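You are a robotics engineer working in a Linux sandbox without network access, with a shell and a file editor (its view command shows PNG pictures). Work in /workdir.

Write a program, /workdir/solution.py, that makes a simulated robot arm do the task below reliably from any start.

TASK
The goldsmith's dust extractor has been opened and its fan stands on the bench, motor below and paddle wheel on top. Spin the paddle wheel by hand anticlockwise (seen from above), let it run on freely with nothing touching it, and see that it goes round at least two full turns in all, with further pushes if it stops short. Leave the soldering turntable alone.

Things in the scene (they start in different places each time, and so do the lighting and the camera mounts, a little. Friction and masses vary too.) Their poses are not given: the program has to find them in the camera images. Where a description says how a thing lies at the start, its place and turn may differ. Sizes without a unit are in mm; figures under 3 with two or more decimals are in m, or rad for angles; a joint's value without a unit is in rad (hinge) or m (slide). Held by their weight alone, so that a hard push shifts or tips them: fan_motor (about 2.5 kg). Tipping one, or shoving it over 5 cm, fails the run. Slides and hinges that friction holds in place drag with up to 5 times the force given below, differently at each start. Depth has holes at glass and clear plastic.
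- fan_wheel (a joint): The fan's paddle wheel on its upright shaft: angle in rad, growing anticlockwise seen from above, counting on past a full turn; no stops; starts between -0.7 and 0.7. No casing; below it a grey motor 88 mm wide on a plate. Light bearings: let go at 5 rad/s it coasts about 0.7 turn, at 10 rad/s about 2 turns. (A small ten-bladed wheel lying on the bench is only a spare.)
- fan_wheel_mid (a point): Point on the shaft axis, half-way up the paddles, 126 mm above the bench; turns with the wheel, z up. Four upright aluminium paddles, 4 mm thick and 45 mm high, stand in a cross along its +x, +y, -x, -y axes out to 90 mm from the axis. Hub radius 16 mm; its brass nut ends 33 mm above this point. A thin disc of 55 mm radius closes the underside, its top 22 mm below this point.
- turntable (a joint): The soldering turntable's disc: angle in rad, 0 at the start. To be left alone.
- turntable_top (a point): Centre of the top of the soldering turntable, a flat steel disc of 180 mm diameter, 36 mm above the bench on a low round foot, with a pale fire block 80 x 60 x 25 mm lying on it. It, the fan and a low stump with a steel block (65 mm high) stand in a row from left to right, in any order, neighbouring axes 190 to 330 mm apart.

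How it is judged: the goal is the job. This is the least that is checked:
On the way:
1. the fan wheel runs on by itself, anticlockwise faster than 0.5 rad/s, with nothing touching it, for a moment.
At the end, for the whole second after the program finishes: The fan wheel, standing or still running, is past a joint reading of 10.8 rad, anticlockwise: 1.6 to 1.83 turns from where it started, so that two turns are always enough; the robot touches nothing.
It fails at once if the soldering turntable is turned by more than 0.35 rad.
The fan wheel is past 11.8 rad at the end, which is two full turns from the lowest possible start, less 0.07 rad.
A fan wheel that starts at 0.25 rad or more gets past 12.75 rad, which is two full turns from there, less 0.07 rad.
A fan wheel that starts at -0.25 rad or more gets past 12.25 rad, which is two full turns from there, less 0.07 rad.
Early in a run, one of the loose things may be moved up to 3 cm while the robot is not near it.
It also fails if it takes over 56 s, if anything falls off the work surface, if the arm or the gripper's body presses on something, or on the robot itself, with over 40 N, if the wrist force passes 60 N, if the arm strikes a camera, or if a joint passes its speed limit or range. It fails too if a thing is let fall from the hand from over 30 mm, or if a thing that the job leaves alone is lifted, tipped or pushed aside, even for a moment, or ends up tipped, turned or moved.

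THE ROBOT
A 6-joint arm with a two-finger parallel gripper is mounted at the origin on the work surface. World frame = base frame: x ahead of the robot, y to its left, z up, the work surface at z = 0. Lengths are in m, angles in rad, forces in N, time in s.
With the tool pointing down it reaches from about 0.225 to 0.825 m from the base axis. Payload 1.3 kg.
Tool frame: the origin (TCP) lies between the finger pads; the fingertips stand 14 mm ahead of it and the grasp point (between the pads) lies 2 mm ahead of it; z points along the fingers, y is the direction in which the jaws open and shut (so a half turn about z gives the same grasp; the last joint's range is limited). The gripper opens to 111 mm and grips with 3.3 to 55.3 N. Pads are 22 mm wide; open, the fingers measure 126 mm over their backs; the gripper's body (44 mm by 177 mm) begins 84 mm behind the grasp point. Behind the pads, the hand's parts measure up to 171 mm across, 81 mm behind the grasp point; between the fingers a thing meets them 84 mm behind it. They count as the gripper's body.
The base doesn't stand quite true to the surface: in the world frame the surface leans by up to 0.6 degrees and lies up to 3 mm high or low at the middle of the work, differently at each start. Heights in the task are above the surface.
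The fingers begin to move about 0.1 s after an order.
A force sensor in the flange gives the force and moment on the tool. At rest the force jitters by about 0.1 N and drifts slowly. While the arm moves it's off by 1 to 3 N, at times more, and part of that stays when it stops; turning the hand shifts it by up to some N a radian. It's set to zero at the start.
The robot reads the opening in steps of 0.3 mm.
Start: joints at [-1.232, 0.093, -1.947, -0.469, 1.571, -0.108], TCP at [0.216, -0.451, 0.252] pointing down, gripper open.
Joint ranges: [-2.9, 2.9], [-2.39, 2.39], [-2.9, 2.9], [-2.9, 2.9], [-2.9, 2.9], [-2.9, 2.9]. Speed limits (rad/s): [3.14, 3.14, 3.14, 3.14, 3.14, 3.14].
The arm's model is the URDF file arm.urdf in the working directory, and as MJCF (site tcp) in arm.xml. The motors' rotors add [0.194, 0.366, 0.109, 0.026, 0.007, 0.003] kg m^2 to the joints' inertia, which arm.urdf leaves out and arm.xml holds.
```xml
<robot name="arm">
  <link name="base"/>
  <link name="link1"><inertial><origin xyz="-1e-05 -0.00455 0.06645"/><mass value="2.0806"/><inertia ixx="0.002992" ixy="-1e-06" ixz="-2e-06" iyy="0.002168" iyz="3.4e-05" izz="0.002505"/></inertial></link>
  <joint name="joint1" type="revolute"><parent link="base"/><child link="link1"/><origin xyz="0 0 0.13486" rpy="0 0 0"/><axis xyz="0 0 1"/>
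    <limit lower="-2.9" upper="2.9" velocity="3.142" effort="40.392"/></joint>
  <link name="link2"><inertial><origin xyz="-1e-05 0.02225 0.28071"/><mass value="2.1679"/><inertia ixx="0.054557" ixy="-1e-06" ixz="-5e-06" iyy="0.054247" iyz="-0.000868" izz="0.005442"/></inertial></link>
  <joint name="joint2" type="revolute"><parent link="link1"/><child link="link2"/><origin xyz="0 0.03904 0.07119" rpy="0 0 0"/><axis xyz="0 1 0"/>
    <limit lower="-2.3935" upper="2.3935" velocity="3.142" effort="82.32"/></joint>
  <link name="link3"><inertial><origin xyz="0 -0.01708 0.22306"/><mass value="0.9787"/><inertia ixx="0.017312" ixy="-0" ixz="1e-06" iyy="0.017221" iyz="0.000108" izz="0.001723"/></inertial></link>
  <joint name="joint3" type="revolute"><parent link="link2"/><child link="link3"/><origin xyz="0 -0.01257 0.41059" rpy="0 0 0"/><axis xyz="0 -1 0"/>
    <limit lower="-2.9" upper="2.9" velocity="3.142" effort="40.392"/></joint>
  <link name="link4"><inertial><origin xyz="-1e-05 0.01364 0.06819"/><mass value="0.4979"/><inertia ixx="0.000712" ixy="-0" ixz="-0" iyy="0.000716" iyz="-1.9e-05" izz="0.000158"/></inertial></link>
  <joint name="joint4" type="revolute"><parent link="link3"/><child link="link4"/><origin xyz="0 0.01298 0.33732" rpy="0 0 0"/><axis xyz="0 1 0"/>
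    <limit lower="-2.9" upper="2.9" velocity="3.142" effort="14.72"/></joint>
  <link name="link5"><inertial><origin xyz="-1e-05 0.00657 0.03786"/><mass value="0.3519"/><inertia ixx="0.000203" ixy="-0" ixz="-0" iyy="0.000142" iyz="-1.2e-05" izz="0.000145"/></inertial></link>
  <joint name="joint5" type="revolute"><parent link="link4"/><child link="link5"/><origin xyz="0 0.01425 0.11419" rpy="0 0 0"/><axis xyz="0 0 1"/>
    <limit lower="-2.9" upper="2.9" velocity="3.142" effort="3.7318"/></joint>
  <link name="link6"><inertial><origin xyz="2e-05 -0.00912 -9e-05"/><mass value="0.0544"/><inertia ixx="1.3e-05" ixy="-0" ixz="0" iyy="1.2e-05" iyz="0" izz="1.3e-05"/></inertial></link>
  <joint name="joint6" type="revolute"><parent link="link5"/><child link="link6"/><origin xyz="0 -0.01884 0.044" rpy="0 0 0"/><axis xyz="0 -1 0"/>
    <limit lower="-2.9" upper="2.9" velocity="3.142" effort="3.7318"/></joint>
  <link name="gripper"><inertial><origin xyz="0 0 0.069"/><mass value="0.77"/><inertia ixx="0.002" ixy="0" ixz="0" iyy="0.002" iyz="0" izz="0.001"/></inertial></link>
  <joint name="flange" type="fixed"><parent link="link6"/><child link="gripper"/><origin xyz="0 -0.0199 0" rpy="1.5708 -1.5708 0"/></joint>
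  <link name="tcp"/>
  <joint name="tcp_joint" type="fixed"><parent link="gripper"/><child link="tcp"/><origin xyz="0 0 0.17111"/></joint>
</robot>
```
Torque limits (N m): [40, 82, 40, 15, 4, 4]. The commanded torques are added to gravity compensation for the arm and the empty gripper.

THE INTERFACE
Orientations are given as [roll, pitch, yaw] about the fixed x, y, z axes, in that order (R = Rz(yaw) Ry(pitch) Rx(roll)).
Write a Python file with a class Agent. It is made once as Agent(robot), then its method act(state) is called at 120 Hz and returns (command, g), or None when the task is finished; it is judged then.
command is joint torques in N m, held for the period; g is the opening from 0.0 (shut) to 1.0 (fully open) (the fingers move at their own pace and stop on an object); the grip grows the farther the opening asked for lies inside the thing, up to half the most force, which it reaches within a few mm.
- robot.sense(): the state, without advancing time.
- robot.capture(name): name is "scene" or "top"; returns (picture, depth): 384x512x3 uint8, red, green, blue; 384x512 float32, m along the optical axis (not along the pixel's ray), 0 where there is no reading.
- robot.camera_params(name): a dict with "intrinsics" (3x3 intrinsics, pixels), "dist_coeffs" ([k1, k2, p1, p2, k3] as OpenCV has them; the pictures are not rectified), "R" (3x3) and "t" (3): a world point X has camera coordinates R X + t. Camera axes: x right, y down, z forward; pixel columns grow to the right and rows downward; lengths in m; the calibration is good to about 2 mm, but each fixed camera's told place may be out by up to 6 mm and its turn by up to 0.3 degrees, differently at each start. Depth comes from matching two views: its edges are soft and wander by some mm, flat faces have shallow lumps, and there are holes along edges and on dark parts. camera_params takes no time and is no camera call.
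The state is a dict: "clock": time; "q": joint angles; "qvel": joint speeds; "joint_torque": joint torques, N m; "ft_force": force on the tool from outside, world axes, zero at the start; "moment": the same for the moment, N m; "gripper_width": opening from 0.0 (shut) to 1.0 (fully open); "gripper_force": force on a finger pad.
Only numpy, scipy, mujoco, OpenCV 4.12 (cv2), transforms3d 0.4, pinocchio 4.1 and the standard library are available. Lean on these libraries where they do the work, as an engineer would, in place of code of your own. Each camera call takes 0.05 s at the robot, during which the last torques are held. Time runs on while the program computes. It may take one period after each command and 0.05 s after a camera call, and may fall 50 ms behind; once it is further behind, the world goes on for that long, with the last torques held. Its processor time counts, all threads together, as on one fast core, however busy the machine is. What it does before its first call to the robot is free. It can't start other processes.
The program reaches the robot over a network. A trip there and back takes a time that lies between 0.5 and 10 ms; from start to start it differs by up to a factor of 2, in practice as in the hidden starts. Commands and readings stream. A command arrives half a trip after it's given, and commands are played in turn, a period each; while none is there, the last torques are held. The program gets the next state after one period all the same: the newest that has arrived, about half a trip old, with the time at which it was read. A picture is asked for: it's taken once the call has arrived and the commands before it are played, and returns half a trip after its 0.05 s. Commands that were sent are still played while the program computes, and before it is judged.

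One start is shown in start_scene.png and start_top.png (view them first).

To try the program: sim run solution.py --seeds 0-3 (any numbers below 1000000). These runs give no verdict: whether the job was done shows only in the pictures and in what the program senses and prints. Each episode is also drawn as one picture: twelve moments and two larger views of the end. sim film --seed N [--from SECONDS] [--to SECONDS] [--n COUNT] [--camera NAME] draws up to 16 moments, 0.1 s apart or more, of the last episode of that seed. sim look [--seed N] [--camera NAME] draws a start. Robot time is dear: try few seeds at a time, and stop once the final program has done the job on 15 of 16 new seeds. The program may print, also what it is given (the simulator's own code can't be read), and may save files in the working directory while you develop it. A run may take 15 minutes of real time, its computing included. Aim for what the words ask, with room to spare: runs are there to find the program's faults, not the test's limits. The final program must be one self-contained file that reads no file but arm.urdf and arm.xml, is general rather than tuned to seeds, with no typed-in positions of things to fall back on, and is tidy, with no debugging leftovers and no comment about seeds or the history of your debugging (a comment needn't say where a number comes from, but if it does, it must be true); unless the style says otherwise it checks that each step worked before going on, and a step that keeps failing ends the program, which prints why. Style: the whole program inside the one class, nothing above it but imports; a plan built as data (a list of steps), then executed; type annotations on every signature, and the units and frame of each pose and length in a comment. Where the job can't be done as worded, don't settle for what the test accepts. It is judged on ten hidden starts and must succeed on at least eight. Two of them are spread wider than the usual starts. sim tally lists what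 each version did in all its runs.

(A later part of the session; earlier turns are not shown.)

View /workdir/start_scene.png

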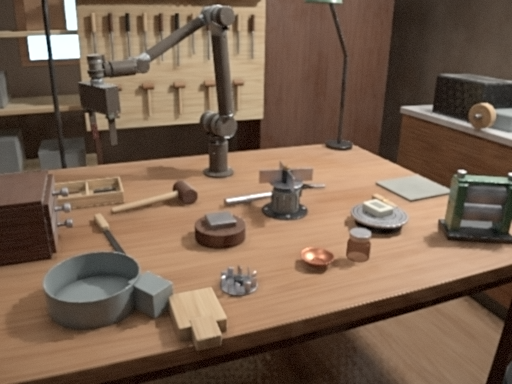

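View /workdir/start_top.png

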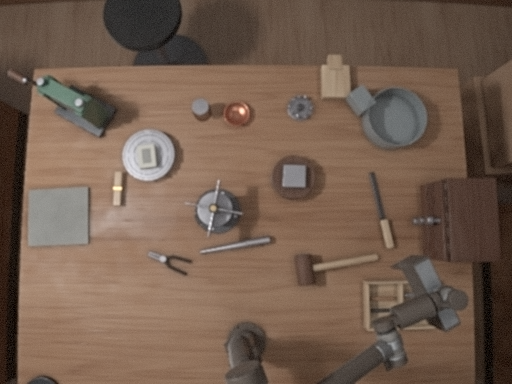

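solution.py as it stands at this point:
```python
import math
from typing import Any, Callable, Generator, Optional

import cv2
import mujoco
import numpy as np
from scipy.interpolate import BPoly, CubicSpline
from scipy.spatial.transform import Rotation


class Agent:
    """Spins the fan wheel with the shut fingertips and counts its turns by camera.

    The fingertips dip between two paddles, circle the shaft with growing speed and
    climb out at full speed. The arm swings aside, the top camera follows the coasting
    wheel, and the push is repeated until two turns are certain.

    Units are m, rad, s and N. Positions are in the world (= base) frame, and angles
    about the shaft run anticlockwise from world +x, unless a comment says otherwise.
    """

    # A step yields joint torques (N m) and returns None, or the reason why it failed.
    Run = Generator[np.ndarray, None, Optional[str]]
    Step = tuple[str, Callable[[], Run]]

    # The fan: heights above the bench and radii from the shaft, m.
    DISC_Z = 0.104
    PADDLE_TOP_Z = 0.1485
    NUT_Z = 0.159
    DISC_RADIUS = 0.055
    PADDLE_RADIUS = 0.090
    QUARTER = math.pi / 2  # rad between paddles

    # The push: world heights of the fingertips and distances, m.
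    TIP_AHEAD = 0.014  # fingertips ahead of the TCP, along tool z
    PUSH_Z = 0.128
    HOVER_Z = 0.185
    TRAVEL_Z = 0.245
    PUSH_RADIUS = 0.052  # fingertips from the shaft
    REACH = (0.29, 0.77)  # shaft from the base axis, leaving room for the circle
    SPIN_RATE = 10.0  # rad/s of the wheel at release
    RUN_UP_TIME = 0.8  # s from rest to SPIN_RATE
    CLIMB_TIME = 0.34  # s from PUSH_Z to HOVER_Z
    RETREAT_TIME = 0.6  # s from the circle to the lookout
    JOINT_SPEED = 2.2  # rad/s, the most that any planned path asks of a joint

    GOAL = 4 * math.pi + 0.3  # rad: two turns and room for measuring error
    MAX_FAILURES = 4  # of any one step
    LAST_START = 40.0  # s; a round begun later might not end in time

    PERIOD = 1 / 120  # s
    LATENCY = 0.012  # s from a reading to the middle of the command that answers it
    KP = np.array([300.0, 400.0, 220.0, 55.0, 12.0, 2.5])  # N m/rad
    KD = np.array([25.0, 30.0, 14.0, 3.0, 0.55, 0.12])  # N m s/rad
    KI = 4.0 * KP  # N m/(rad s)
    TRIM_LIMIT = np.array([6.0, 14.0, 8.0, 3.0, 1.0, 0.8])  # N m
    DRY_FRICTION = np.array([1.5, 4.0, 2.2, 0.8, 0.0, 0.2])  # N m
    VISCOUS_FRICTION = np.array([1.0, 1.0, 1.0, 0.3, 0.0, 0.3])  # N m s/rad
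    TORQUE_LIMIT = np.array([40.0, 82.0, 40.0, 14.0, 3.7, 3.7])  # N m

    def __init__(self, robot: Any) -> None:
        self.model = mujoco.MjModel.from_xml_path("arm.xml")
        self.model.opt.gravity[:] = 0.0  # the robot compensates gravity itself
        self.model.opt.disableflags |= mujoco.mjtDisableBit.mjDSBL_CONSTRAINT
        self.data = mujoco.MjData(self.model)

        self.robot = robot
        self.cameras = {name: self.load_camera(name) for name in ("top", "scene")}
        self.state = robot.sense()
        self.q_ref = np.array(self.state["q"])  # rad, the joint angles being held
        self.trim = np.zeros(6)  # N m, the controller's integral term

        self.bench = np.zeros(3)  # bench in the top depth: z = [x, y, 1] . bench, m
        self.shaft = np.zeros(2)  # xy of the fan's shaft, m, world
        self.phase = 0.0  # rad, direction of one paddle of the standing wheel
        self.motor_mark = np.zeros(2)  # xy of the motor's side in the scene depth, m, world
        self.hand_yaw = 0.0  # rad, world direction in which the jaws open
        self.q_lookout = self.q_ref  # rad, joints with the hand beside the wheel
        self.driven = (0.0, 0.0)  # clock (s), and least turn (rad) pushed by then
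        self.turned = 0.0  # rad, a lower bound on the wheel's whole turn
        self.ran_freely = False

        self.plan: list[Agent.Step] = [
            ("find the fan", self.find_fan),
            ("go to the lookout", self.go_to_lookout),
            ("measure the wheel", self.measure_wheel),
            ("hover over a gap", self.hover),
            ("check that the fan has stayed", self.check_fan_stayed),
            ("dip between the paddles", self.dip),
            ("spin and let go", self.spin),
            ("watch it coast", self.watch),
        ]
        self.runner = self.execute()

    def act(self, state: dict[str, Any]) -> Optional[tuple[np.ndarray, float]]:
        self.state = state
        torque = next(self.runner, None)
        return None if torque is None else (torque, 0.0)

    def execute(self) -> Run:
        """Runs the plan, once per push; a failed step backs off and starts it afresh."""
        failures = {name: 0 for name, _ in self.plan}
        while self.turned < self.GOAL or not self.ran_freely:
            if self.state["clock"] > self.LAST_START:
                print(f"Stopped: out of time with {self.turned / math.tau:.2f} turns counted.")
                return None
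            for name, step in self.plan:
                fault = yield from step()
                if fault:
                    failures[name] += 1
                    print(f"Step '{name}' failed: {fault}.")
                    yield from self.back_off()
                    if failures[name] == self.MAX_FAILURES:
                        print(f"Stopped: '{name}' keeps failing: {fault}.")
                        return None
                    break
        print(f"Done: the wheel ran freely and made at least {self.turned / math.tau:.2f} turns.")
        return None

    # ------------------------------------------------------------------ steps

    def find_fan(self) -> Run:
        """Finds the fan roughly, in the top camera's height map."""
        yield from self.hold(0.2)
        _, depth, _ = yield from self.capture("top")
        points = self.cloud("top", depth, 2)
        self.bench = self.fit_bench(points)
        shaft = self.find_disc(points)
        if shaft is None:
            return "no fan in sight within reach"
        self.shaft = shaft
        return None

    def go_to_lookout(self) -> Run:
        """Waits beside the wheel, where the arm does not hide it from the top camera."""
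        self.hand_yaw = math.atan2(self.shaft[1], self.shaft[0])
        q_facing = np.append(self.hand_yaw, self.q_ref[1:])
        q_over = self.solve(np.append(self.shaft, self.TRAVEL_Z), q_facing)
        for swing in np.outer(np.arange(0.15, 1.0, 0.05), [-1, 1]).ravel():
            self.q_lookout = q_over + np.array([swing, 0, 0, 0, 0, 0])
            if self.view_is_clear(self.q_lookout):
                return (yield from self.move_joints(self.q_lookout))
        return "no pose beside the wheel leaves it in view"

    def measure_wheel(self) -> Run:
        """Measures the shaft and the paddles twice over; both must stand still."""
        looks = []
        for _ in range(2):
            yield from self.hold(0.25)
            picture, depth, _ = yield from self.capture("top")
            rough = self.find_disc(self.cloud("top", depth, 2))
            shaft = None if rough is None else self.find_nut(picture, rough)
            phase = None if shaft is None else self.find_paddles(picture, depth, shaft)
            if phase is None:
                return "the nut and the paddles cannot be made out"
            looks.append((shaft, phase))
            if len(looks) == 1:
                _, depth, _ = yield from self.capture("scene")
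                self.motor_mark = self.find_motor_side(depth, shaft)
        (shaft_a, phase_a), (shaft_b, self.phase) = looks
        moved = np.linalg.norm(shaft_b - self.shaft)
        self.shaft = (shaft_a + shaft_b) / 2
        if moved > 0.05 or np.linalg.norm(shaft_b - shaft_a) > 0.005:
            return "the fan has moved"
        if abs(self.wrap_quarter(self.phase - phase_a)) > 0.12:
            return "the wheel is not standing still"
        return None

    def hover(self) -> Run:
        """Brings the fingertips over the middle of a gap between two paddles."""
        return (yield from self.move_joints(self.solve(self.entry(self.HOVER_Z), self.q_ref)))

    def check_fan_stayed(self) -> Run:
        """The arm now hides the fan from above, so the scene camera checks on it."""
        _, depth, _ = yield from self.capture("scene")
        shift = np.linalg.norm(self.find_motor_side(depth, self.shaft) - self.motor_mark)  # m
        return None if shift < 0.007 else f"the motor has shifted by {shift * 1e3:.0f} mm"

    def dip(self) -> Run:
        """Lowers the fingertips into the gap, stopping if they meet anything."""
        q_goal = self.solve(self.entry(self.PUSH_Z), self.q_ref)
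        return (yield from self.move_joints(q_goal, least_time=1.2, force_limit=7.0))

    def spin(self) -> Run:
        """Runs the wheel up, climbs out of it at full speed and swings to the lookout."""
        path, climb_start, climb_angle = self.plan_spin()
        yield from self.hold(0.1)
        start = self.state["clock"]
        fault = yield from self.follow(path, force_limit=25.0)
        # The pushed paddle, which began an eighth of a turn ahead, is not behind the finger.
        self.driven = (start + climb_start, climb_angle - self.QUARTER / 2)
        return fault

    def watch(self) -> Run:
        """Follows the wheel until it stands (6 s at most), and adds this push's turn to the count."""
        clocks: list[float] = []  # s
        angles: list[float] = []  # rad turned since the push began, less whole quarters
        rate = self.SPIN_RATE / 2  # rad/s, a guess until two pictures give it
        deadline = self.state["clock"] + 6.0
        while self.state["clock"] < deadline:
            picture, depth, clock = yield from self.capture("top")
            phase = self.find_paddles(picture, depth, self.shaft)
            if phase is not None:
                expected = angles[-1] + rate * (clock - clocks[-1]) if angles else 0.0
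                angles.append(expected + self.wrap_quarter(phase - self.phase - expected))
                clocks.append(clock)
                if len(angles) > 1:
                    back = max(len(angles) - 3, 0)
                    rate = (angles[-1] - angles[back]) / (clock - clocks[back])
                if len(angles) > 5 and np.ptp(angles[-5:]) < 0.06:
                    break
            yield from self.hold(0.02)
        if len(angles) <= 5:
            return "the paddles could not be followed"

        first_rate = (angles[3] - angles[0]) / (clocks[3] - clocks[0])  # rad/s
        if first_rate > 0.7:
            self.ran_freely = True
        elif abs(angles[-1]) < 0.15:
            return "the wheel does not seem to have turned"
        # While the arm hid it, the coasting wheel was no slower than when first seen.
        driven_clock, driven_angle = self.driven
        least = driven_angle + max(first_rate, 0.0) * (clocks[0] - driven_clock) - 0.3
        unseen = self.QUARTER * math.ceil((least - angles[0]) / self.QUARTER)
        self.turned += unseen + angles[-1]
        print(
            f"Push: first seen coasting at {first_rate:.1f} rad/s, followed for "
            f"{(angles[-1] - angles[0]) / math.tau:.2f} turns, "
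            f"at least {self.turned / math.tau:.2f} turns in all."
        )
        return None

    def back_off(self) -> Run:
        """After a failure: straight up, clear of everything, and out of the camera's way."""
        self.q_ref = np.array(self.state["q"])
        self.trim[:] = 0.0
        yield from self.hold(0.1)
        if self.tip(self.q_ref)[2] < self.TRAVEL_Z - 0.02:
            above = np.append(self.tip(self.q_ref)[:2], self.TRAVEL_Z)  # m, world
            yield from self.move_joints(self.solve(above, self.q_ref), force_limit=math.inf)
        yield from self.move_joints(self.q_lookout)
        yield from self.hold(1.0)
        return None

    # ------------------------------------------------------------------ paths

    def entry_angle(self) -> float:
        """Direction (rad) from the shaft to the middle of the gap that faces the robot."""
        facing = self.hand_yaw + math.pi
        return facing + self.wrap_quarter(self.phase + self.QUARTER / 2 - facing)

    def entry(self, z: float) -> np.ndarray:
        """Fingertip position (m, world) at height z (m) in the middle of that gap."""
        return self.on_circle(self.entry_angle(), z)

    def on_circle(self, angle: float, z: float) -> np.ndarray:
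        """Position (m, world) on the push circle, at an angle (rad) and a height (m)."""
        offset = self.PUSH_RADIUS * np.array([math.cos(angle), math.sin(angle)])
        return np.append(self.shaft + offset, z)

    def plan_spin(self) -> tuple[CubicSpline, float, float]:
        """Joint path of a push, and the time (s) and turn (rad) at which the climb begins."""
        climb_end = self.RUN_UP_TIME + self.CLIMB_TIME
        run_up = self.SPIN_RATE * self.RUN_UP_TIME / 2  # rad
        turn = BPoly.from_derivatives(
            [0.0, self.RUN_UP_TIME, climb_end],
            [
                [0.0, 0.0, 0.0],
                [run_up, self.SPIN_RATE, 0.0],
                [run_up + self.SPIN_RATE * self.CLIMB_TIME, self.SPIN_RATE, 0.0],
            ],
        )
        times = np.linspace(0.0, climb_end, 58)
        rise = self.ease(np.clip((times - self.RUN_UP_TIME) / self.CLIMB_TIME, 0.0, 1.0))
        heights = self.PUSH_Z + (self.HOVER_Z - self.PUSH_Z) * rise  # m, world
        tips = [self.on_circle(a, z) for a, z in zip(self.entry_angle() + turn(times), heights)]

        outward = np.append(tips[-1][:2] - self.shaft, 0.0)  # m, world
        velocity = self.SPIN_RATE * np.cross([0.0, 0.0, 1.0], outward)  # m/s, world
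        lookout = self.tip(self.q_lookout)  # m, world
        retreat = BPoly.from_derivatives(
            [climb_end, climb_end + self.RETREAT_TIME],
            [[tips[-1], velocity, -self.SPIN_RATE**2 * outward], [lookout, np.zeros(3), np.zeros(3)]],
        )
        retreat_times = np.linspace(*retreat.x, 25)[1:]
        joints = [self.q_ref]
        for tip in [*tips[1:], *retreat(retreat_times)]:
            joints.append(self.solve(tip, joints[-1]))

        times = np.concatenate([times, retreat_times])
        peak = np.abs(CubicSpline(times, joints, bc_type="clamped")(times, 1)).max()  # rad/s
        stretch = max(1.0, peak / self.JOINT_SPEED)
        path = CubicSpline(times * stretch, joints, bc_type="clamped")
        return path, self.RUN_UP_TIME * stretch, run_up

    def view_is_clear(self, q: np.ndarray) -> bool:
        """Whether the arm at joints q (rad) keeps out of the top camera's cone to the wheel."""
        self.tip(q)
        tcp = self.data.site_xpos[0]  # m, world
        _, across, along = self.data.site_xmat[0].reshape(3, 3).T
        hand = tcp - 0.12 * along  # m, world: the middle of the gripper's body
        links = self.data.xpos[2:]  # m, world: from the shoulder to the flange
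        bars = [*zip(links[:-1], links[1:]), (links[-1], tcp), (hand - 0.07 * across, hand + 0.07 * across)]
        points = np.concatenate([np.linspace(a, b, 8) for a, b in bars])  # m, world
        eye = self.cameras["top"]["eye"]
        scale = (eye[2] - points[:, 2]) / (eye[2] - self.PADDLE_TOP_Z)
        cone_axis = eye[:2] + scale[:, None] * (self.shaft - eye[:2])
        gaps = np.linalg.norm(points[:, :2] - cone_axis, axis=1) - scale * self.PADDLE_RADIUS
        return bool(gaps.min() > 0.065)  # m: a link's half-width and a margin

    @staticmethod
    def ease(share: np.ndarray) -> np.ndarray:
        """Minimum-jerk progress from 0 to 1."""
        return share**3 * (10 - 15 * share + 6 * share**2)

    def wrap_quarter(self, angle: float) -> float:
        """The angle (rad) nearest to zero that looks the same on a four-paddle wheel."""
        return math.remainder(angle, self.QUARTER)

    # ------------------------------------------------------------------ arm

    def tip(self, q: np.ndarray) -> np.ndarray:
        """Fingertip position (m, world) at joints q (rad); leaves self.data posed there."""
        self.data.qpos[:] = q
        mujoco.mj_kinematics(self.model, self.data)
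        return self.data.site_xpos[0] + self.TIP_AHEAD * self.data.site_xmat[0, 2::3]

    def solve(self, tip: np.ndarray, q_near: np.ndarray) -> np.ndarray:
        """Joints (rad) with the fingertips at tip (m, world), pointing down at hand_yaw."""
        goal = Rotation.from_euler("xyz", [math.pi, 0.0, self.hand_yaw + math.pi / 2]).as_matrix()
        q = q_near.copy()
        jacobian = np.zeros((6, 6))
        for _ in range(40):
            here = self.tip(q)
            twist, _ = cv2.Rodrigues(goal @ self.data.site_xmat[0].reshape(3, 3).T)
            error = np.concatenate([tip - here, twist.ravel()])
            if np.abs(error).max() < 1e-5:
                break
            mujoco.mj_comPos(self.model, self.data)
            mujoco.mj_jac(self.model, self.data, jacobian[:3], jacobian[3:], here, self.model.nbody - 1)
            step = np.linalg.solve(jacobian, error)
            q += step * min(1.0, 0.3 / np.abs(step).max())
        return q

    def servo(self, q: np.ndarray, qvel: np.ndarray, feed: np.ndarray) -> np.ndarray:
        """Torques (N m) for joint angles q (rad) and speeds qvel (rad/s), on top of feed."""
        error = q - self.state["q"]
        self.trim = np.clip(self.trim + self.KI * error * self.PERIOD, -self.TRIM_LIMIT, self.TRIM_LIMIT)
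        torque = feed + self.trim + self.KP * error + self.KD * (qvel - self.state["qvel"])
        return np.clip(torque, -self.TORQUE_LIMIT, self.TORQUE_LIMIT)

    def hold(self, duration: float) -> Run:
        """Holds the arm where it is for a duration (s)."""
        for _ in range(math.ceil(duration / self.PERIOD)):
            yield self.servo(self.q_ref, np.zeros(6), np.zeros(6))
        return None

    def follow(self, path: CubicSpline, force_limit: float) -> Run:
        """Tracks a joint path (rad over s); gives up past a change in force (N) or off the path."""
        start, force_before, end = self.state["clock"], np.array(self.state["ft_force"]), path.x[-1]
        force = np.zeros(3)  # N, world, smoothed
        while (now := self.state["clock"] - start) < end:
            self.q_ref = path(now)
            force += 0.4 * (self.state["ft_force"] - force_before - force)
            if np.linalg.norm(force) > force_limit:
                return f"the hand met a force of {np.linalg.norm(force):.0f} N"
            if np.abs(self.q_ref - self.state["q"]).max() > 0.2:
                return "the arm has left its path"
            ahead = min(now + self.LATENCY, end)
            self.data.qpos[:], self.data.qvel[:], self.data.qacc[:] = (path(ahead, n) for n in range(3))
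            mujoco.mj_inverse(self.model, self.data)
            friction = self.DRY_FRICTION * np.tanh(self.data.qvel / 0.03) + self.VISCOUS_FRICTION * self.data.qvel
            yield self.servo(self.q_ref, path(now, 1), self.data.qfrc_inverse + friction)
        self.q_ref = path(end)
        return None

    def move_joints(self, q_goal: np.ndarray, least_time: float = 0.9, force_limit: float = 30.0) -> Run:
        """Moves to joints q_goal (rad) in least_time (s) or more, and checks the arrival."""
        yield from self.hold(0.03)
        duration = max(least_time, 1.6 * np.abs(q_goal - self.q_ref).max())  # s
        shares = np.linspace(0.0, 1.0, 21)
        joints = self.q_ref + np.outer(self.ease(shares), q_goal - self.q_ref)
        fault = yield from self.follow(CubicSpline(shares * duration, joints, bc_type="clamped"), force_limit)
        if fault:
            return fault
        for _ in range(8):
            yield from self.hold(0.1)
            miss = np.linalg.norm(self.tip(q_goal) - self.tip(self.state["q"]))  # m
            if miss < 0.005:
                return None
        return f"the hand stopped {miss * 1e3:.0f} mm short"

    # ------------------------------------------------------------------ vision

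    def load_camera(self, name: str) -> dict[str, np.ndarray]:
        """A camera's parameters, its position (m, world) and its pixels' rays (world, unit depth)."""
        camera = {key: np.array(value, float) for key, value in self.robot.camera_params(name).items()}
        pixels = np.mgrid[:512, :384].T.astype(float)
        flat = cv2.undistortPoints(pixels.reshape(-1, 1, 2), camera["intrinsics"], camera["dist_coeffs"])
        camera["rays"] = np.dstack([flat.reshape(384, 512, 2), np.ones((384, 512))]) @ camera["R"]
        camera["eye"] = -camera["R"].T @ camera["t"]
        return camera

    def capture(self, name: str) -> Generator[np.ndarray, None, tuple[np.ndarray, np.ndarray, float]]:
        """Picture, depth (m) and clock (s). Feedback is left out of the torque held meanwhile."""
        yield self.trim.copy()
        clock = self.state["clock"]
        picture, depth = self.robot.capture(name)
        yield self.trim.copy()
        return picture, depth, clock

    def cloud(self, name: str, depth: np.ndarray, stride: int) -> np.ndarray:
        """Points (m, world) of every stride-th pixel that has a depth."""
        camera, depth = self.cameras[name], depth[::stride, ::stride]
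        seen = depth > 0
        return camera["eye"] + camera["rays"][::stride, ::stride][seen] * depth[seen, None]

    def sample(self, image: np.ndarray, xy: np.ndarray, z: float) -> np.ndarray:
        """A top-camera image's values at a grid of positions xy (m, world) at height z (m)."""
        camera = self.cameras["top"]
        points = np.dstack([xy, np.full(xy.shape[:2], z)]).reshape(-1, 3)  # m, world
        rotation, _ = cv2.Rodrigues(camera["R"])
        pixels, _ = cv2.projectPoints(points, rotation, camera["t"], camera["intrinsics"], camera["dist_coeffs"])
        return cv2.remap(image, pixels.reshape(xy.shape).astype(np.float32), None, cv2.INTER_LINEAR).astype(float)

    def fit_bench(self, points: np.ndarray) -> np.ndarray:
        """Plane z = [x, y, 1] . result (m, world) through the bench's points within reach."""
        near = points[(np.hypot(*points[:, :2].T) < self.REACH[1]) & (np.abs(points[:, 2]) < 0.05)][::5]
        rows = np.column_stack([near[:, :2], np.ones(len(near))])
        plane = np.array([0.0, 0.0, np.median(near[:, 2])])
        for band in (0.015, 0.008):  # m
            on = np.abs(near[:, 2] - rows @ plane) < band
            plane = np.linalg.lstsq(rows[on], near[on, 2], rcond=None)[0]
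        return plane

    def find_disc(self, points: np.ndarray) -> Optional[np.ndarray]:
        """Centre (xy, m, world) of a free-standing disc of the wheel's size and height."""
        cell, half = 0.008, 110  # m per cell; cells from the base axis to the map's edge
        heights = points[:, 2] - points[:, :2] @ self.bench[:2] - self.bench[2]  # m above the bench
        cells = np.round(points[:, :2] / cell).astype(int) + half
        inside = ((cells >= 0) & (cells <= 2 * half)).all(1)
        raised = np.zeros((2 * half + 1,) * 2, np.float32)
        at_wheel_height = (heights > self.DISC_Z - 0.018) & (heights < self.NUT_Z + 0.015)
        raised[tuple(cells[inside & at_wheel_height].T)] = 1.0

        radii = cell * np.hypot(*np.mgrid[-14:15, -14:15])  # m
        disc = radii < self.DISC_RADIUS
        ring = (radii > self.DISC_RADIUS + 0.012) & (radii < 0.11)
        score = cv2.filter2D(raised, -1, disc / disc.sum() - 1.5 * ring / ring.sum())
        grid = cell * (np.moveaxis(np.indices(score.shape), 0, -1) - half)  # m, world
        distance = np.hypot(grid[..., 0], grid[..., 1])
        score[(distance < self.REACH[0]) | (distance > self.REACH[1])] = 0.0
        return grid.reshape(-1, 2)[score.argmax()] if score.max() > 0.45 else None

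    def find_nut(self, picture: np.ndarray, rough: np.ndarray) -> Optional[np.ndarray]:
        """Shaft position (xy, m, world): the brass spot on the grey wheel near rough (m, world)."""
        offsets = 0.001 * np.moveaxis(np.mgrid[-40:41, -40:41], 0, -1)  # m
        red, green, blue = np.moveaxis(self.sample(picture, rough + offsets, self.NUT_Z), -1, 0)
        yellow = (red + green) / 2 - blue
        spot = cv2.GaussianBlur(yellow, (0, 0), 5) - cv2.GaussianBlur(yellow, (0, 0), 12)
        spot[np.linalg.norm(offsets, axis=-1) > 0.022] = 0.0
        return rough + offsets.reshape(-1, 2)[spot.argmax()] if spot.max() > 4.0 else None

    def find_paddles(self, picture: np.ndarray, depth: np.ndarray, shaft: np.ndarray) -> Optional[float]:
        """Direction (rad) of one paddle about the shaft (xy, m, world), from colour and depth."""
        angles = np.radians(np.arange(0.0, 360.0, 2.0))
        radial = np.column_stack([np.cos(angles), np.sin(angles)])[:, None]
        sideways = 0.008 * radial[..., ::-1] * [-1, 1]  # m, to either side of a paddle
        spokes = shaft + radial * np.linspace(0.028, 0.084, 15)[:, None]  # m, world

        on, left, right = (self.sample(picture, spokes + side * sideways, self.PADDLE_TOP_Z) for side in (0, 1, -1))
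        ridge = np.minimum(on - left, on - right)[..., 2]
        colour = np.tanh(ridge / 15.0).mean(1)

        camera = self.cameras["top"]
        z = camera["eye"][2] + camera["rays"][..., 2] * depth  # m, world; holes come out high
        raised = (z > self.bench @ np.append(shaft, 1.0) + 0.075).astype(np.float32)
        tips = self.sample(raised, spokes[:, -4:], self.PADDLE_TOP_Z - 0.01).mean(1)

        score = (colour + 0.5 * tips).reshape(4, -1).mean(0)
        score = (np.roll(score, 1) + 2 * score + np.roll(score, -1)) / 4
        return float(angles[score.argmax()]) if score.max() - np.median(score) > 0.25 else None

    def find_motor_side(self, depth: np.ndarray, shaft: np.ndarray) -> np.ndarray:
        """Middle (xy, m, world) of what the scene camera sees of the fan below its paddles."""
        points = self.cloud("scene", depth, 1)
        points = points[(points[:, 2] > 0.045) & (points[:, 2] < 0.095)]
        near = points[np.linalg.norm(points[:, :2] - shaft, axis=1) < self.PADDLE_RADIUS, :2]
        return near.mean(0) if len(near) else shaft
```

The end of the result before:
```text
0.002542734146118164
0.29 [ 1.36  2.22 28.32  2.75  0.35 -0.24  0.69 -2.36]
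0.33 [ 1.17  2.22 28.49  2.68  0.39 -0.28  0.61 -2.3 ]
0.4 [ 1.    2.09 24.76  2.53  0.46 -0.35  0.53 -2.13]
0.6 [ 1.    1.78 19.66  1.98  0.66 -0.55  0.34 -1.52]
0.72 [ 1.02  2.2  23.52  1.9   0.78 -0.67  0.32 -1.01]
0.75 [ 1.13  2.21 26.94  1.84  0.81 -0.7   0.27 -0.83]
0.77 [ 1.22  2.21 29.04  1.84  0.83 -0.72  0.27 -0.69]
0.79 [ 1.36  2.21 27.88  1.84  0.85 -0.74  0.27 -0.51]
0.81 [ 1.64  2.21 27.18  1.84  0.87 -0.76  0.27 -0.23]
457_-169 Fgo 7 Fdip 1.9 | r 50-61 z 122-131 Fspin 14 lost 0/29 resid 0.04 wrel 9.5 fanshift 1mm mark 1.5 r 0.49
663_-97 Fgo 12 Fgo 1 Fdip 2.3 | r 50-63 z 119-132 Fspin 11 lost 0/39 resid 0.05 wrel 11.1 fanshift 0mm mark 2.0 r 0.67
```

```bash
cd /workdir; sed -i 's/PUSH_Z = 0.128/PUSH_Z = 0.130/; s/REACH = (0.29, 0.77)/REACH = (0.29, 0.79)/' solution.py; mkdir -p dev/old; mv dev/r_* dev/old; cat solution.py dev/tail.py > dev/logged.py; sim run dev/logged.py --seeds 2-7 | grep -v drawn; python3 dev/sumr.py dev/r_*
```

```text
seed 2: ran (12.92 s)
  peaks (forces smoothed over 0.04 s; joint_speed as a share of its limit): {'wrist_N': 7.45, 'joint_speed': 0.61}
  printed:
    Push: first seen coasting at 7.1 rad/s, followed for 1.51 turns, at least 3.29 turns in all.
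    Done: the wheel ran freely and made at least 3.29 turns.
    saved 633_221
seed 3: ran (12.68 s, 0.11 s of it while the program computed)
  peaks (forces smoothed over 0.04 s; joint_speed as a share of its limit): {'wrist_N': 7.65, 'joint_speed': 0.47}
  printed:
    Push: first seen coasting at 6.4 rad/s, followed for 1.48 turns, at least 3.13 turns in all.
    Done: the wheel ran freely and made at least 3.13 turns.
    saved 481_-176
seed 4: ran (12.74 s, 0.06 s of it while the program computed)
  peaks (forces smoothed over 0.04 s; joint_speed as a share of its limit): {'wrist_N': 7.38, 'joint_speed': 0.7}
  printed:
    Push: first seen coasting at 7.5 rad/s, followed for 1.63 turns, at least 3.29 turns in all.
    Done: the wheel ran freely and made at least 3.29 turns.
    saved 662_-282
seed 5: stopped at 18.06 s: the program stopped with an error, or used up its computing time (18.06 s, 0.06 s of it while the program computed)
  peaks (forces smoothed over 0.04 s; joint_speed as a share of its limit): {'wrist_N': 8.55, 'joint_speed': 0.57}
  printed:
    Traceback (most recent call last):
      File "/workdir/dev/logged.py", line 510, in act
        pickle.dump(dict(log=s.log,frames=s.frames,marks=s.marks,top_p=s.robot.camera_params('top'),scene_p=s.robot.camera_params('scene'),s=st,bench=s.bench),open(f'/workdir/dev/r_{tag}.pkl','wb'))
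        ~~~~~~~~~~~^^^^^^^^^^^^^^^^^^^^^^^^^^^^^^^^^^^^^^^^^^^^^^^^^^^^^^^^^^^^^^^^^^^^^^^^^^^^^^^^^^^^^^^^^^^^^^^^^^^^^^^^^^^^^^^^^^^^^^^^^^^^^^^^^^^^^^^^^^^^^^^^^^^^^^^^^^^^^^^^^^^^^^^^^^^^^^^^^^^
    OSError: [Errno 27] File too large
    Step 'check that the fan has stayed' failed: the motor has shifted by 25 mm.
    Push: first seen coasting at 6.9 rad/s, followed for 1.69 turns, at least 3.37 turns in all.
    Done: the wheel ran freely and made at least 3.37 turns.
seed 6: ran (12.72 s)
  peaks (forces smoothed over 0.04 s; joint_speed as a share of its limit): {'wrist_N': 7.6, 'joint_speed': 0.67}
  printed:
    Push: first seen coasting at 6.7 rad/s, followed for 1.58 turns, at least 3.06 turns in all.
    Done: the wheel ran freely and made at least 3.06 turns.
    saved 692_005
seed 7: ran (16.57 s)
  peaks (forces smoothed over 0.04 s; joint_speed as a share of its limit): {'wrist_N': 7.55, 'joint_speed': 0.64}
  printed:
    Step 'measure the wheel' failed: the fan has moved.
    Push: first seen coasting at 6.4 rad/s, followed for 1.42 turns, at least 2.89 turns in all.
    Done: the wheel ran freely and made at least 2.89 turns.
    saved 639_-215
6 run
Traceback (most recent call last):
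  File "/workdir/dev/sumr.py", line 3, in <module>
    d=pickle.load(open(f,'rb'));a=Agent(R(d));a.bench=d['bench'];L=np.array(d['log']);s=f[6:-4]+' '
_pickle.UnpicklingError: pickle data was truncated
```

```bash
cd /workdir; for f in dev/r_*; do python3 dev/sumr.py $f 2>/dev/null; done; mv dev/r_* dev/old
python3 - <<'E'
s=open('solution.py').read()
def rep(a,b):
    global s
    assert s.count(a)==1,a
    s=s.replace(a,b)
rep("""    LAST_START =""","""    FIRST_LOOK = 8.0  # s; things may be moved early in a run, so the fine look waits
    LAST_START =""")
rep("""        looks = []
""","""        yield from self.hold(self.FIRST_LOOK - self.state["clock"])
        looks = []
""")
open('solution.py','w').write(s)
E
cat solution.py - > dev/faults.py <<'E'

Base=Agent
class Agent(Base):
    SPIN_RATE=5.0
    FIRST_LOOK=5.0
    first=True
    def hover(s):
        if s.first: s.phase+=math.pi/4; s.first=False
        return (yield from Base.hover(s))
E
sim run dev/faults.py --seeds 8
```

```text
481_-176 Fgo 4 Fdip 2.3 | r 50-60 z 124-132 Fspin 13 lost 0/36 resid 0.03 wrel 9.7 fanshift 1mm mark 1.1 r 0.51
633_221 Fgo 7 Fdip 2.5 | r 51-62 z 121-134 Fspin 13 lost 0/34 resid 0.05 wrel 11.1 fanshift 0mm mark 4.1 r 0.67
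639_-215 Fgo 5 Fgo 2 Fdip 1.7 | r 51-62 z 121-134 Fspin 12 lost 0/35 resid 0.04 wrel 9.9 fanshift 0mm mark 1.7 r 0.67
662_-282 Fgo 7 Fdip 4.5 | r 50-62 z 120-134 Fspin 10 lost 0/36 resid 0.07 wrel 11.4 fanshift 0mm mark 0.5 r 0.72
692_005 Fgo 8 Fdip 2.2 | r 51-62 z 120-133 Fspin 10 lost 0/38 resid 0.03 wrel 9.8 fanshift 0mm mark 2.8 r 0.69
seed 8: ran (28.72 s)
  peaks (forces smoothed over 0.04 s; joint_speed as a share of its limit): {'wrist_N': 6.12, 'joint_speed': 0.37}
  printed:
    Step 'dip between the paddles' failed: the hand met a force of 10 N.
    Push: first seen coasting at 2.7 rad/s, followed for 0.41 turns, at least 1.02 turns in all.
    Push: first seen coasting at 2.8 rad/s, followed for 0.42 turns, at least 2.06 turns in all.
    Done: the wheel ran freely and made at least 2.06 turns.
seed 8 drawn, picture: /workdir/pics/film_14_8.png
1 run
```

```bash
cd /workdir; sed -i 's/REACH = (0.29, 0.79)/REACH = (0.29, 0.81)/' solution.py; sim film --seed 6 --from 5.9 --to 7.6 --n 16 --camera scene; awk 'length>120' solution.py
```

```text
picture: /workdir/pics/part_0_6.png
```

View /workdir/pics/part_0_6.png

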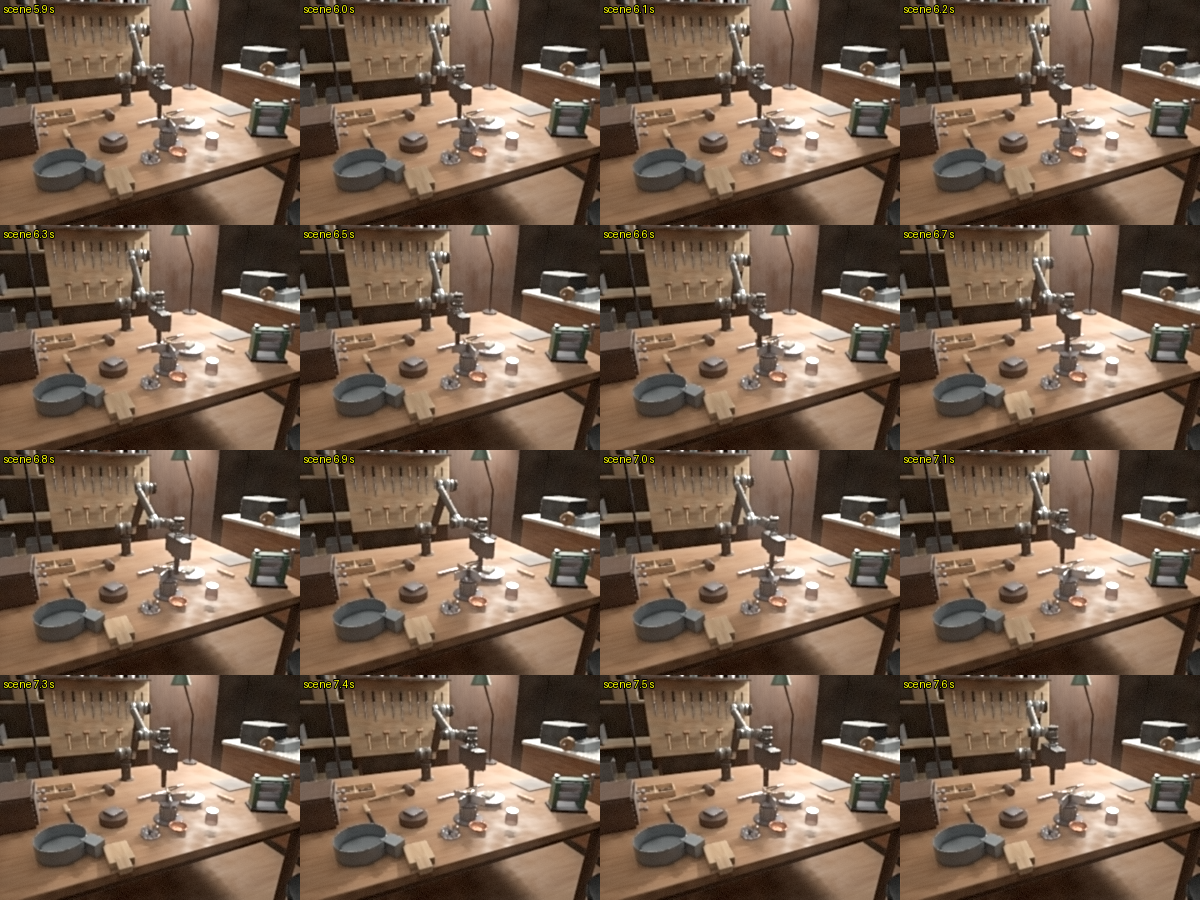

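```bash
cd /workdir; python3 - <<'E'
s=open('solution.py').read()
def rep(a,b):
    global s
    assert s.count(a)==1,a
    s=s.replace(a,b)
rep("moved = np.linalg.norm(shaft_b - self.shaft)\n","moved = np.linalg.norm(shaft_b - self.shaft)  # m since the rough look\n")
rep("shaft_b - shaft_a) > 0.005:\n","shaft_b - shaft_a) > 0.005:  # m\n")
rep("phase_a)) > 0.12:\n","phase_a)) > 0.12:  # rad\n")
rep("(clocks[0] - driven_clock) - 0.3\n","(clocks[0] - driven_clock) - 0.3  # rad, with slack\n")
rep("        hand = tcp - 0.12","        hand = tcp - 0.12")
rep("""        eye = self.cameras["top"]["eye"]
""","""        eye = self.cameras["top"]["eye"]  # m, world
""")
rep("(self.shaft - eye[:2])\n","(self.shaft - eye[:2])  # xy, m, world\n")
rep("- scale * self.PADDLE_RADIUS\n","- scale * self.PADDLE_RADIUS  # m\n")
rep("            here = self.tip(q)\n","            here = self.tip(q)  # m, world\n")
rep("(points[:, 2] < 0.095)]\n","(points[:, 2] < 0.095)]  # m, world: the motor's height\n")
rep("        radii = cell * np.hypot(*np.mgrid[-14:15, -14:15])  # m\n","        radii = cell * np.hypot(*np.mgrid[-14:15, -14:15])  # m from the template's centre\n")
rep("np.mgrid[-40:41, -40:41], 0, -1)  # m\n","np.mgrid[-40:41, -40:41], 0, -1)  # m, world axes\n")
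rep("    # The fan: heights above","    # The fan: heights above")
rep("        q_over = self.solve(np.append(self.shaft, self.TRAVEL_Z), q_facing)\n","        q_over = self.solve(np.append(self.shaft, self.TRAVEL_Z), q_facing)  # rad, hand over the shaft\n")
rep("[-1, 1]).ravel():\n","[-1, 1]).ravel():  # rad of the base joint\n")
rep("    # A step yields joint torques (N m) and returns None, or the reason why it failed.\n","    # A step yields joint torques (N m) and returns None, or the reason why it failed.\n")
open('solution.py','w').write(s)
E
awk 'length>120' solution.py; sim run solution.py --seeds 100-107
```

```text
seed 100: ran (17.8 s, 0.06 s of it while the program computed)
  peaks (forces smoothed over 0.04 s; joint_speed as a share of its limit): {'wrist_N': 7.02, 'joint_speed': 0.52}
  printed:
    Push: first seen coasting at 8.1 rad/s, followed for 1.82 turns, at least 3.67 turns in all.
    Done: the wheel ran freely and made at least 3.67 turns.
seed 101: ran (17.85 s, 0.06 s of it while the program computed)
  peaks (forces smoothed over 0.04 s; joint_speed as a share of its limit): {'wrist_N': 7.7, 'joint_speed': 0.59}
  printed:
    Push: first seen coasting at 6.3 rad/s, followed for 1.51 turns, at least 3.12 turns in all.
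    Done: the wheel ran freely and made at least 3.12 turns.
seed 102: ran (17.62 s, 0.06 s of it while the program computed)
  peaks (forces smoothed over 0.04 s; joint_speed as a share of its limit): {'wrist_N': 7.3, 'joint_speed': 0.48}
  printed:
    Push: first seen coasting at 5.5 rad/s, followed for 1.27 turns, at least 2.74 turns in all.
    Done: the wheel ran freely and made at least 2.74 turns.
seed 103: ran (17.07 s, 0.06 s of it while the program computed)
  peaks (forces smoothed over 0.04 s; joint_speed as a share of its limit): {'wrist_N': 7.75, 'joint_speed': 0.52}
  printed:
    Push: first seen coasting at 5.3 rad/s, followed for 1.01 turns, at least 2.51 turns in all.
    Done: the wheel ran freely and made at least 2.51 turns.
seed 104: ran (17.73 s)
  peaks (forces smoothed over 0.04 s; joint_speed as a share of its limit): {'wrist_N': 7.15, 'joint_speed': 0.48}
  printed:
    Push: first seen coasting at 7.8 rad/s, followed for 1.71 turns, at least 3.39 turns in all.
    Done: the wheel ran freely and made at least 3.39 turns.
seed 105: ran (16.78 s)
  peaks (forces smoothed over 0.04 s; joint_speed as a share of its limit): {'wrist_N': 7.02, 'joint_speed': 0.5}
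  printed:
    Push: first seen coasting at 5.6 rad/s, followed for 0.93 turns, at least 2.47 turns in all.
    Done: the wheel ran freely and made at least 2.47 turns.
seed 106: ran (17.07 s)
  peaks (forces smoothed over 0.04 s; joint_speed as a share of its limit): {'wrist_N': 8.13, 'joint_speed': 0.5}
  printed:
    Push: first seen coasting at 6.4 rad/s, followed for 1.18 turns, at least 2.64 turns in all.
    Done: the wheel ran freely and made at least 2.64 turns.
seed 107: ran (17.92 s)
  peaks (forces smoothed over 0.04 s; joint_speed as a share of its limit): {'wrist_N': 9.01, 'joint_speed': 0.56}
  printed:
    Push: first seen coasting at 7.4 rad/s, followed for 1.74 turns, at least 3.54 turns in all.
    Done: the wheel ran freely and made at least 3.54 turns.
seed 100 drawn, picture: /workdir/pics/film_22_100.png
seed 101 drawn, picture: /workdir/pics/film_22_101.png
seed 102 drawn, picture: /workdir/pics/film_22_102.png
seed 103 drawn, picture: /workdir/pics/film_22_103.png
seed 104 drawn, picture: /workdir/pics/film_22_104.png
seed 105 drawn, picture: /workdir/pics/film_22_105.png
seed 106 drawn, picture: /workdir/pics/film_22_106.png
seed 107 drawn, picture: /workdir/pics/film_22_107.png
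8 run
```

```bash
cd /workdir; sim run solution.py --seeds 108-115 | grep -v drawn; sim tally; python3 - <<'E'
import cv2,glob,numpy as np
fs=sorted(glob.glob('pics/film_*_1[01][0-9].png'),key=lambda f:f[-7:]);T=[]
for f in fs:
    im=cv2.imread(f);T.append(np.hstack([im[:225,:300],im[225:450,900:1200] if 0 else im[450:675,900:1200]]))
T=[cv2.resize(t,None,fx=1.1,fy=1.1) for t in T]+[np.zeros_like(cv2.resize(T[0],None,fx=1.1,fy=1.1))]*2
cv2.imwrite('dev/v.png',np.vstack([np.hstack(T[i:i+3]) for i in range(0,18,3)]))
E
```

View /workdir/dev/v.png

```text
seed 108: ran (18.37 s)
  peaks (forces smoothed over 0.04 s; joint_speed as a share of its limit): {'wrist_N': 8.48, 'joint_speed': 0.6}
  printed:
    Push: first seen coasting at 7.9 rad/s, followed for 2.13 turns, at least 3.96 turns in all.
    Done: the wheel ran freely and made at least 3.96 turns.
seed 109: ran (18.17 s)
  peaks (forces smoothed over 0.04 s; joint_speed as a share of its limit): {'wrist_N': 7.08, 'joint_speed': 0.52}
  printed:
    Push: first seen coasting at 8.3 rad/s, followed for 2.11 turns, at least 4.03 turns in all.
    Done: the wheel ran freely and made at least 4.03 turns.
seed 110: ran (18.02 s)
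  peaks (forces smoothed over 0.04 s; joint_speed as a share of its limit): {'wrist_N': 7.21, 'joint_speed': 0.49}
  printed:
    Push: first seen coasting at 8.6 rad/s, followed for 2.13 turns, at least 4.02 turns in all.
    Done: the wheel ran freely and made at least 4.02 turns.
seed 111: ran (18.37 s)
  peaks (forces smoothed over 0.04 s; joint_speed as a share of its limit): {'wrist_N': 9.12, 'joint_speed': 0.63}
  printed:
    Push: first seen coasting at 8.1 rad/s, followed for 2.19 turns, at least 4.06 turns in all.
    Done: the wheel ran freely and made at least 4.06 turns.
seed 112: ran (25.03 s)
  peaks (forces smoothed over 0.04 s; joint_speed as a share of its limit): {'wrist_N': 7.54, 'joint_speed': 0.62}
  printed:
    Push: first seen coasting at 4.8 rad/s, followed for 0.68 turns, at least 1.89 turns in all.
    Push: first seen coasting at 5.1 rad/s, followed for 0.75 turns, at least 3.91 turns in all.
    Done: the wheel ran freely and made at least 3.91 turns.
seed 113: ran (16.92 s)
  peaks (forces smoothed over 0.04 s; joint_speed as a share of its limit): {'wrist_N': 6.79, 'joint_speed': 0.71}
  printed:
    Push: first seen coasting at 5.7 rad/s, followed for 1.00 turns, at least 2.34 turns in all.
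    Done: the wheel ran freely and made at least 2.34 turns.
seed 114: ran (18.65 s)
  peaks (forces smoothed over 0.04 s; joint_speed as a share of its limit): {'wrist_N': 7.57, 'joint_speed': 0.58}
  printed:
    Push: first seen coasting at 8.5 rad/s, followed for 2.39 turns, at least 4.34 turns in all.
    Done: the wheel ran freely and made at least 4.34 turns.
seed 115: ran (17.37 s)
  peaks (forces smoothed over 0.04 s; joint_speed as a share of its limit): {'wrist_N': 6.8, 'joint_speed': 0.49}
  printed:
    Push: first seen coasting at 6.7 rad/s, followed for 1.39 turns, at least 2.92 turns in all.
    Done: the wheel ran freely and made at least 2.92 turns.
8 run
version 1, dev/grab.py: 4 runs, on seeds 0-3; peak wrist force 4 N, highest fall 0 mm, largest shift of a thing to be left alone 5 mm
version 2, dev/logged.py: 1 runs, on seeds 0; peak wrist force 3 N, highest fall 0 mm, largest shift of a thing to be left alone 2 mm
version 3, dev/logged.py: 2 runs, on seeds 0-1; peak wrist force 8 N, highest fall 0 mm, largest shift of a thing to be left alone 4 mm
version 4, dev/logged.py: 6 runs, on seeds 2-7; peak wrist force 9 N, highest fall 0 mm, largest shift of a thing to be left alone 5 mm
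version 5, dev/faults.py: 1 runs, on seeds 8; peak wrist force 6 N, highest fall 0 mm, largest shift of a thing to be left alone 5 mm
version 6, solution.py as it stands: 16 runs, on seeds 100-115; peak wrist force 9 N, highest fall 0 mm, largest shift of a thing to be left alone 5 mm
```

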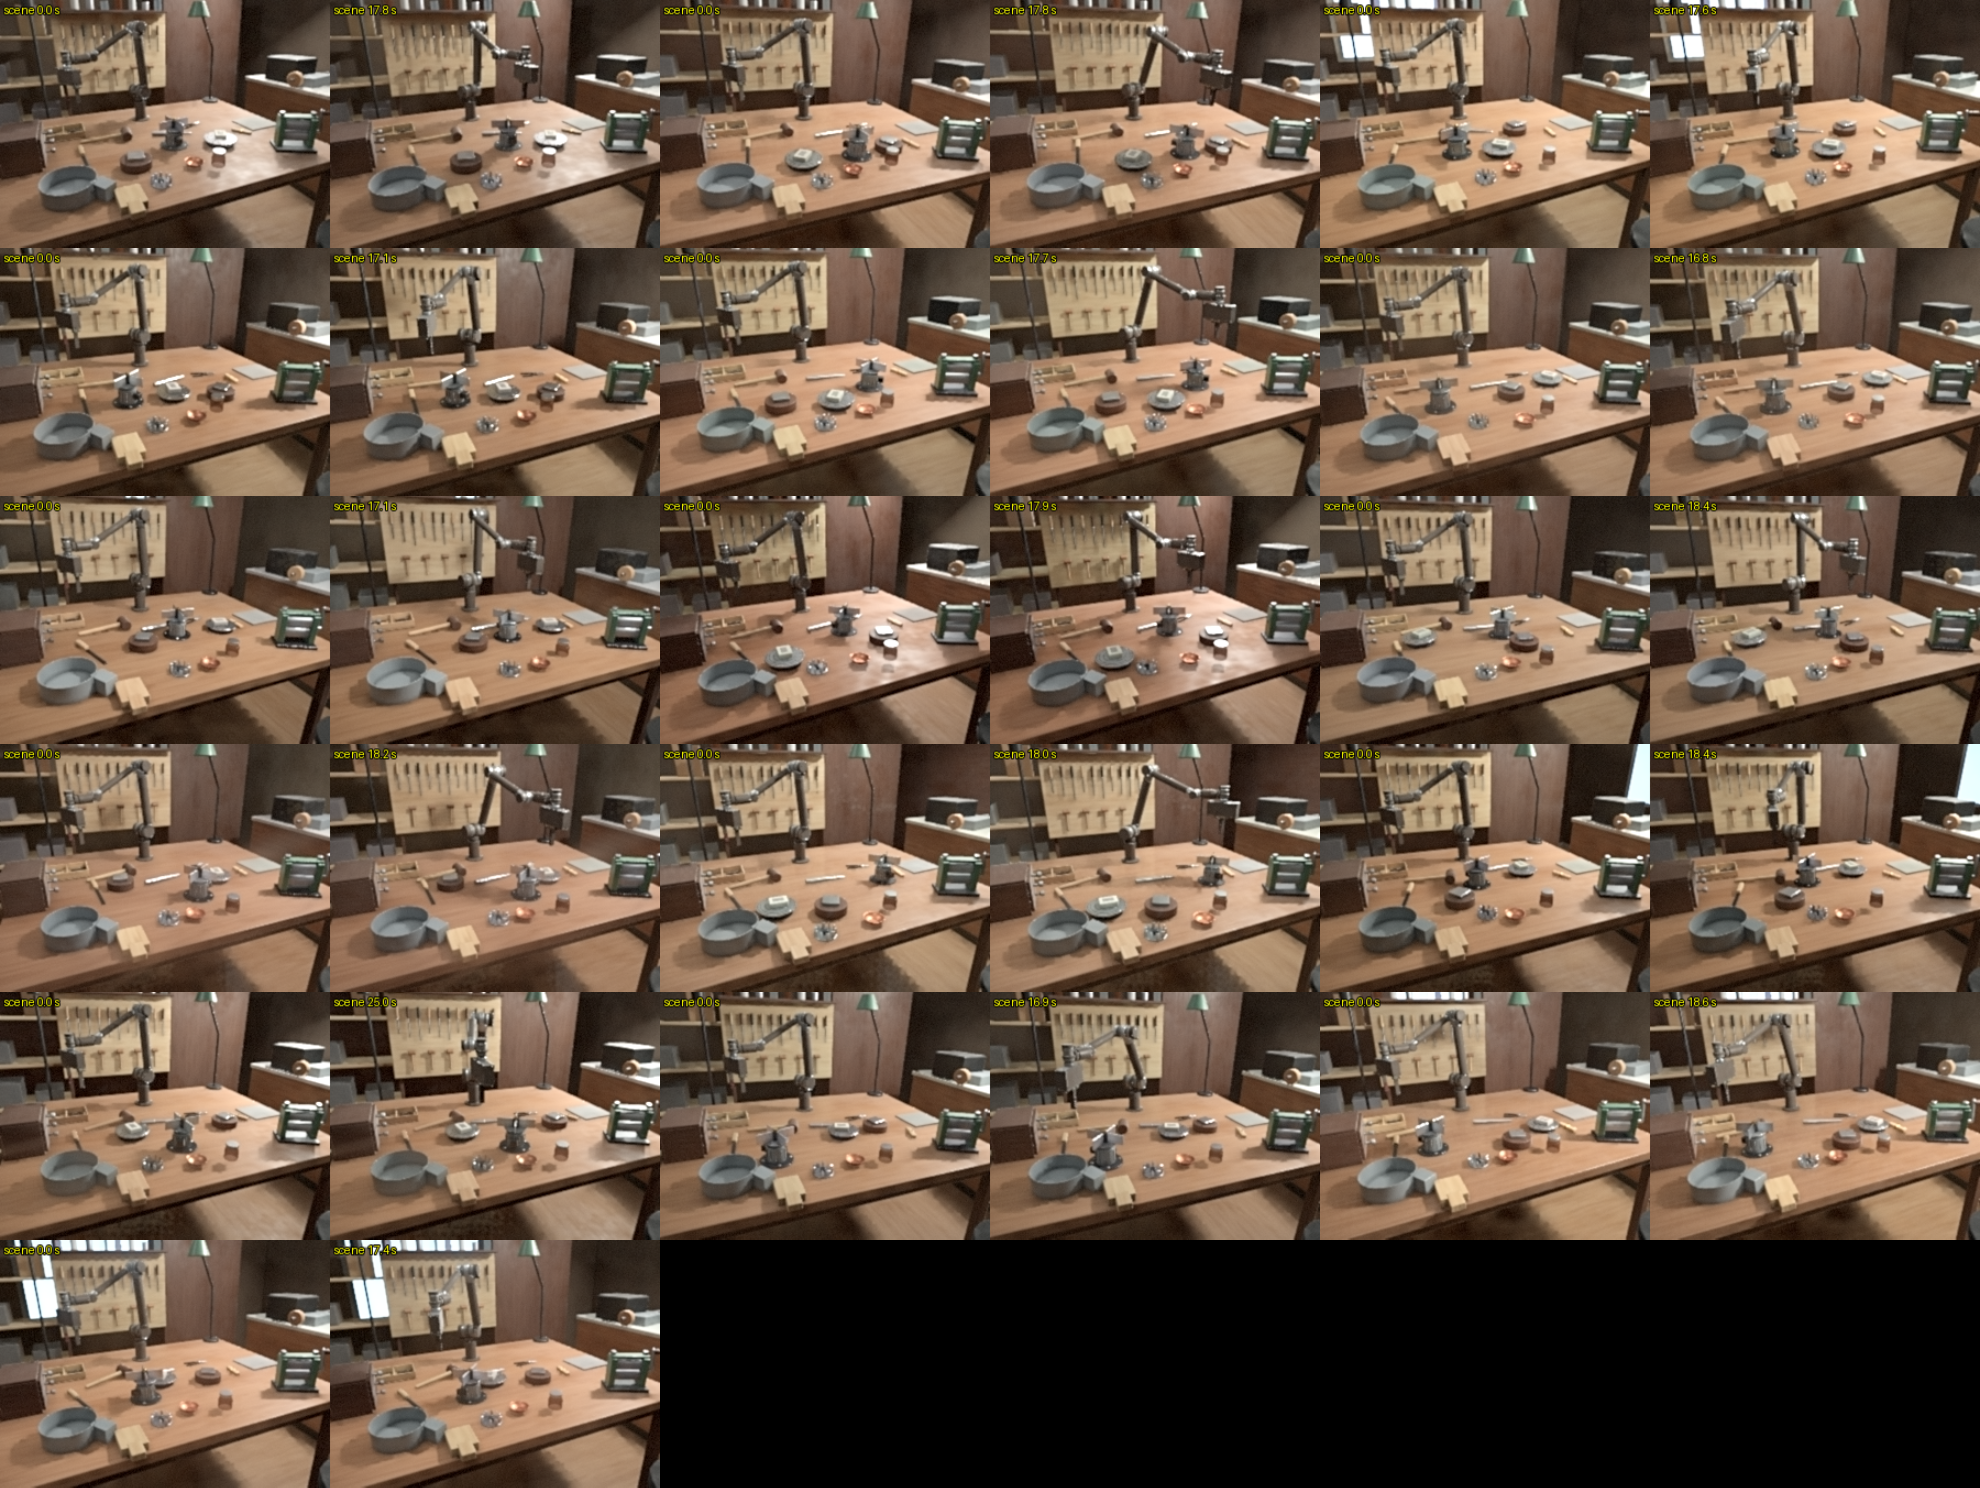

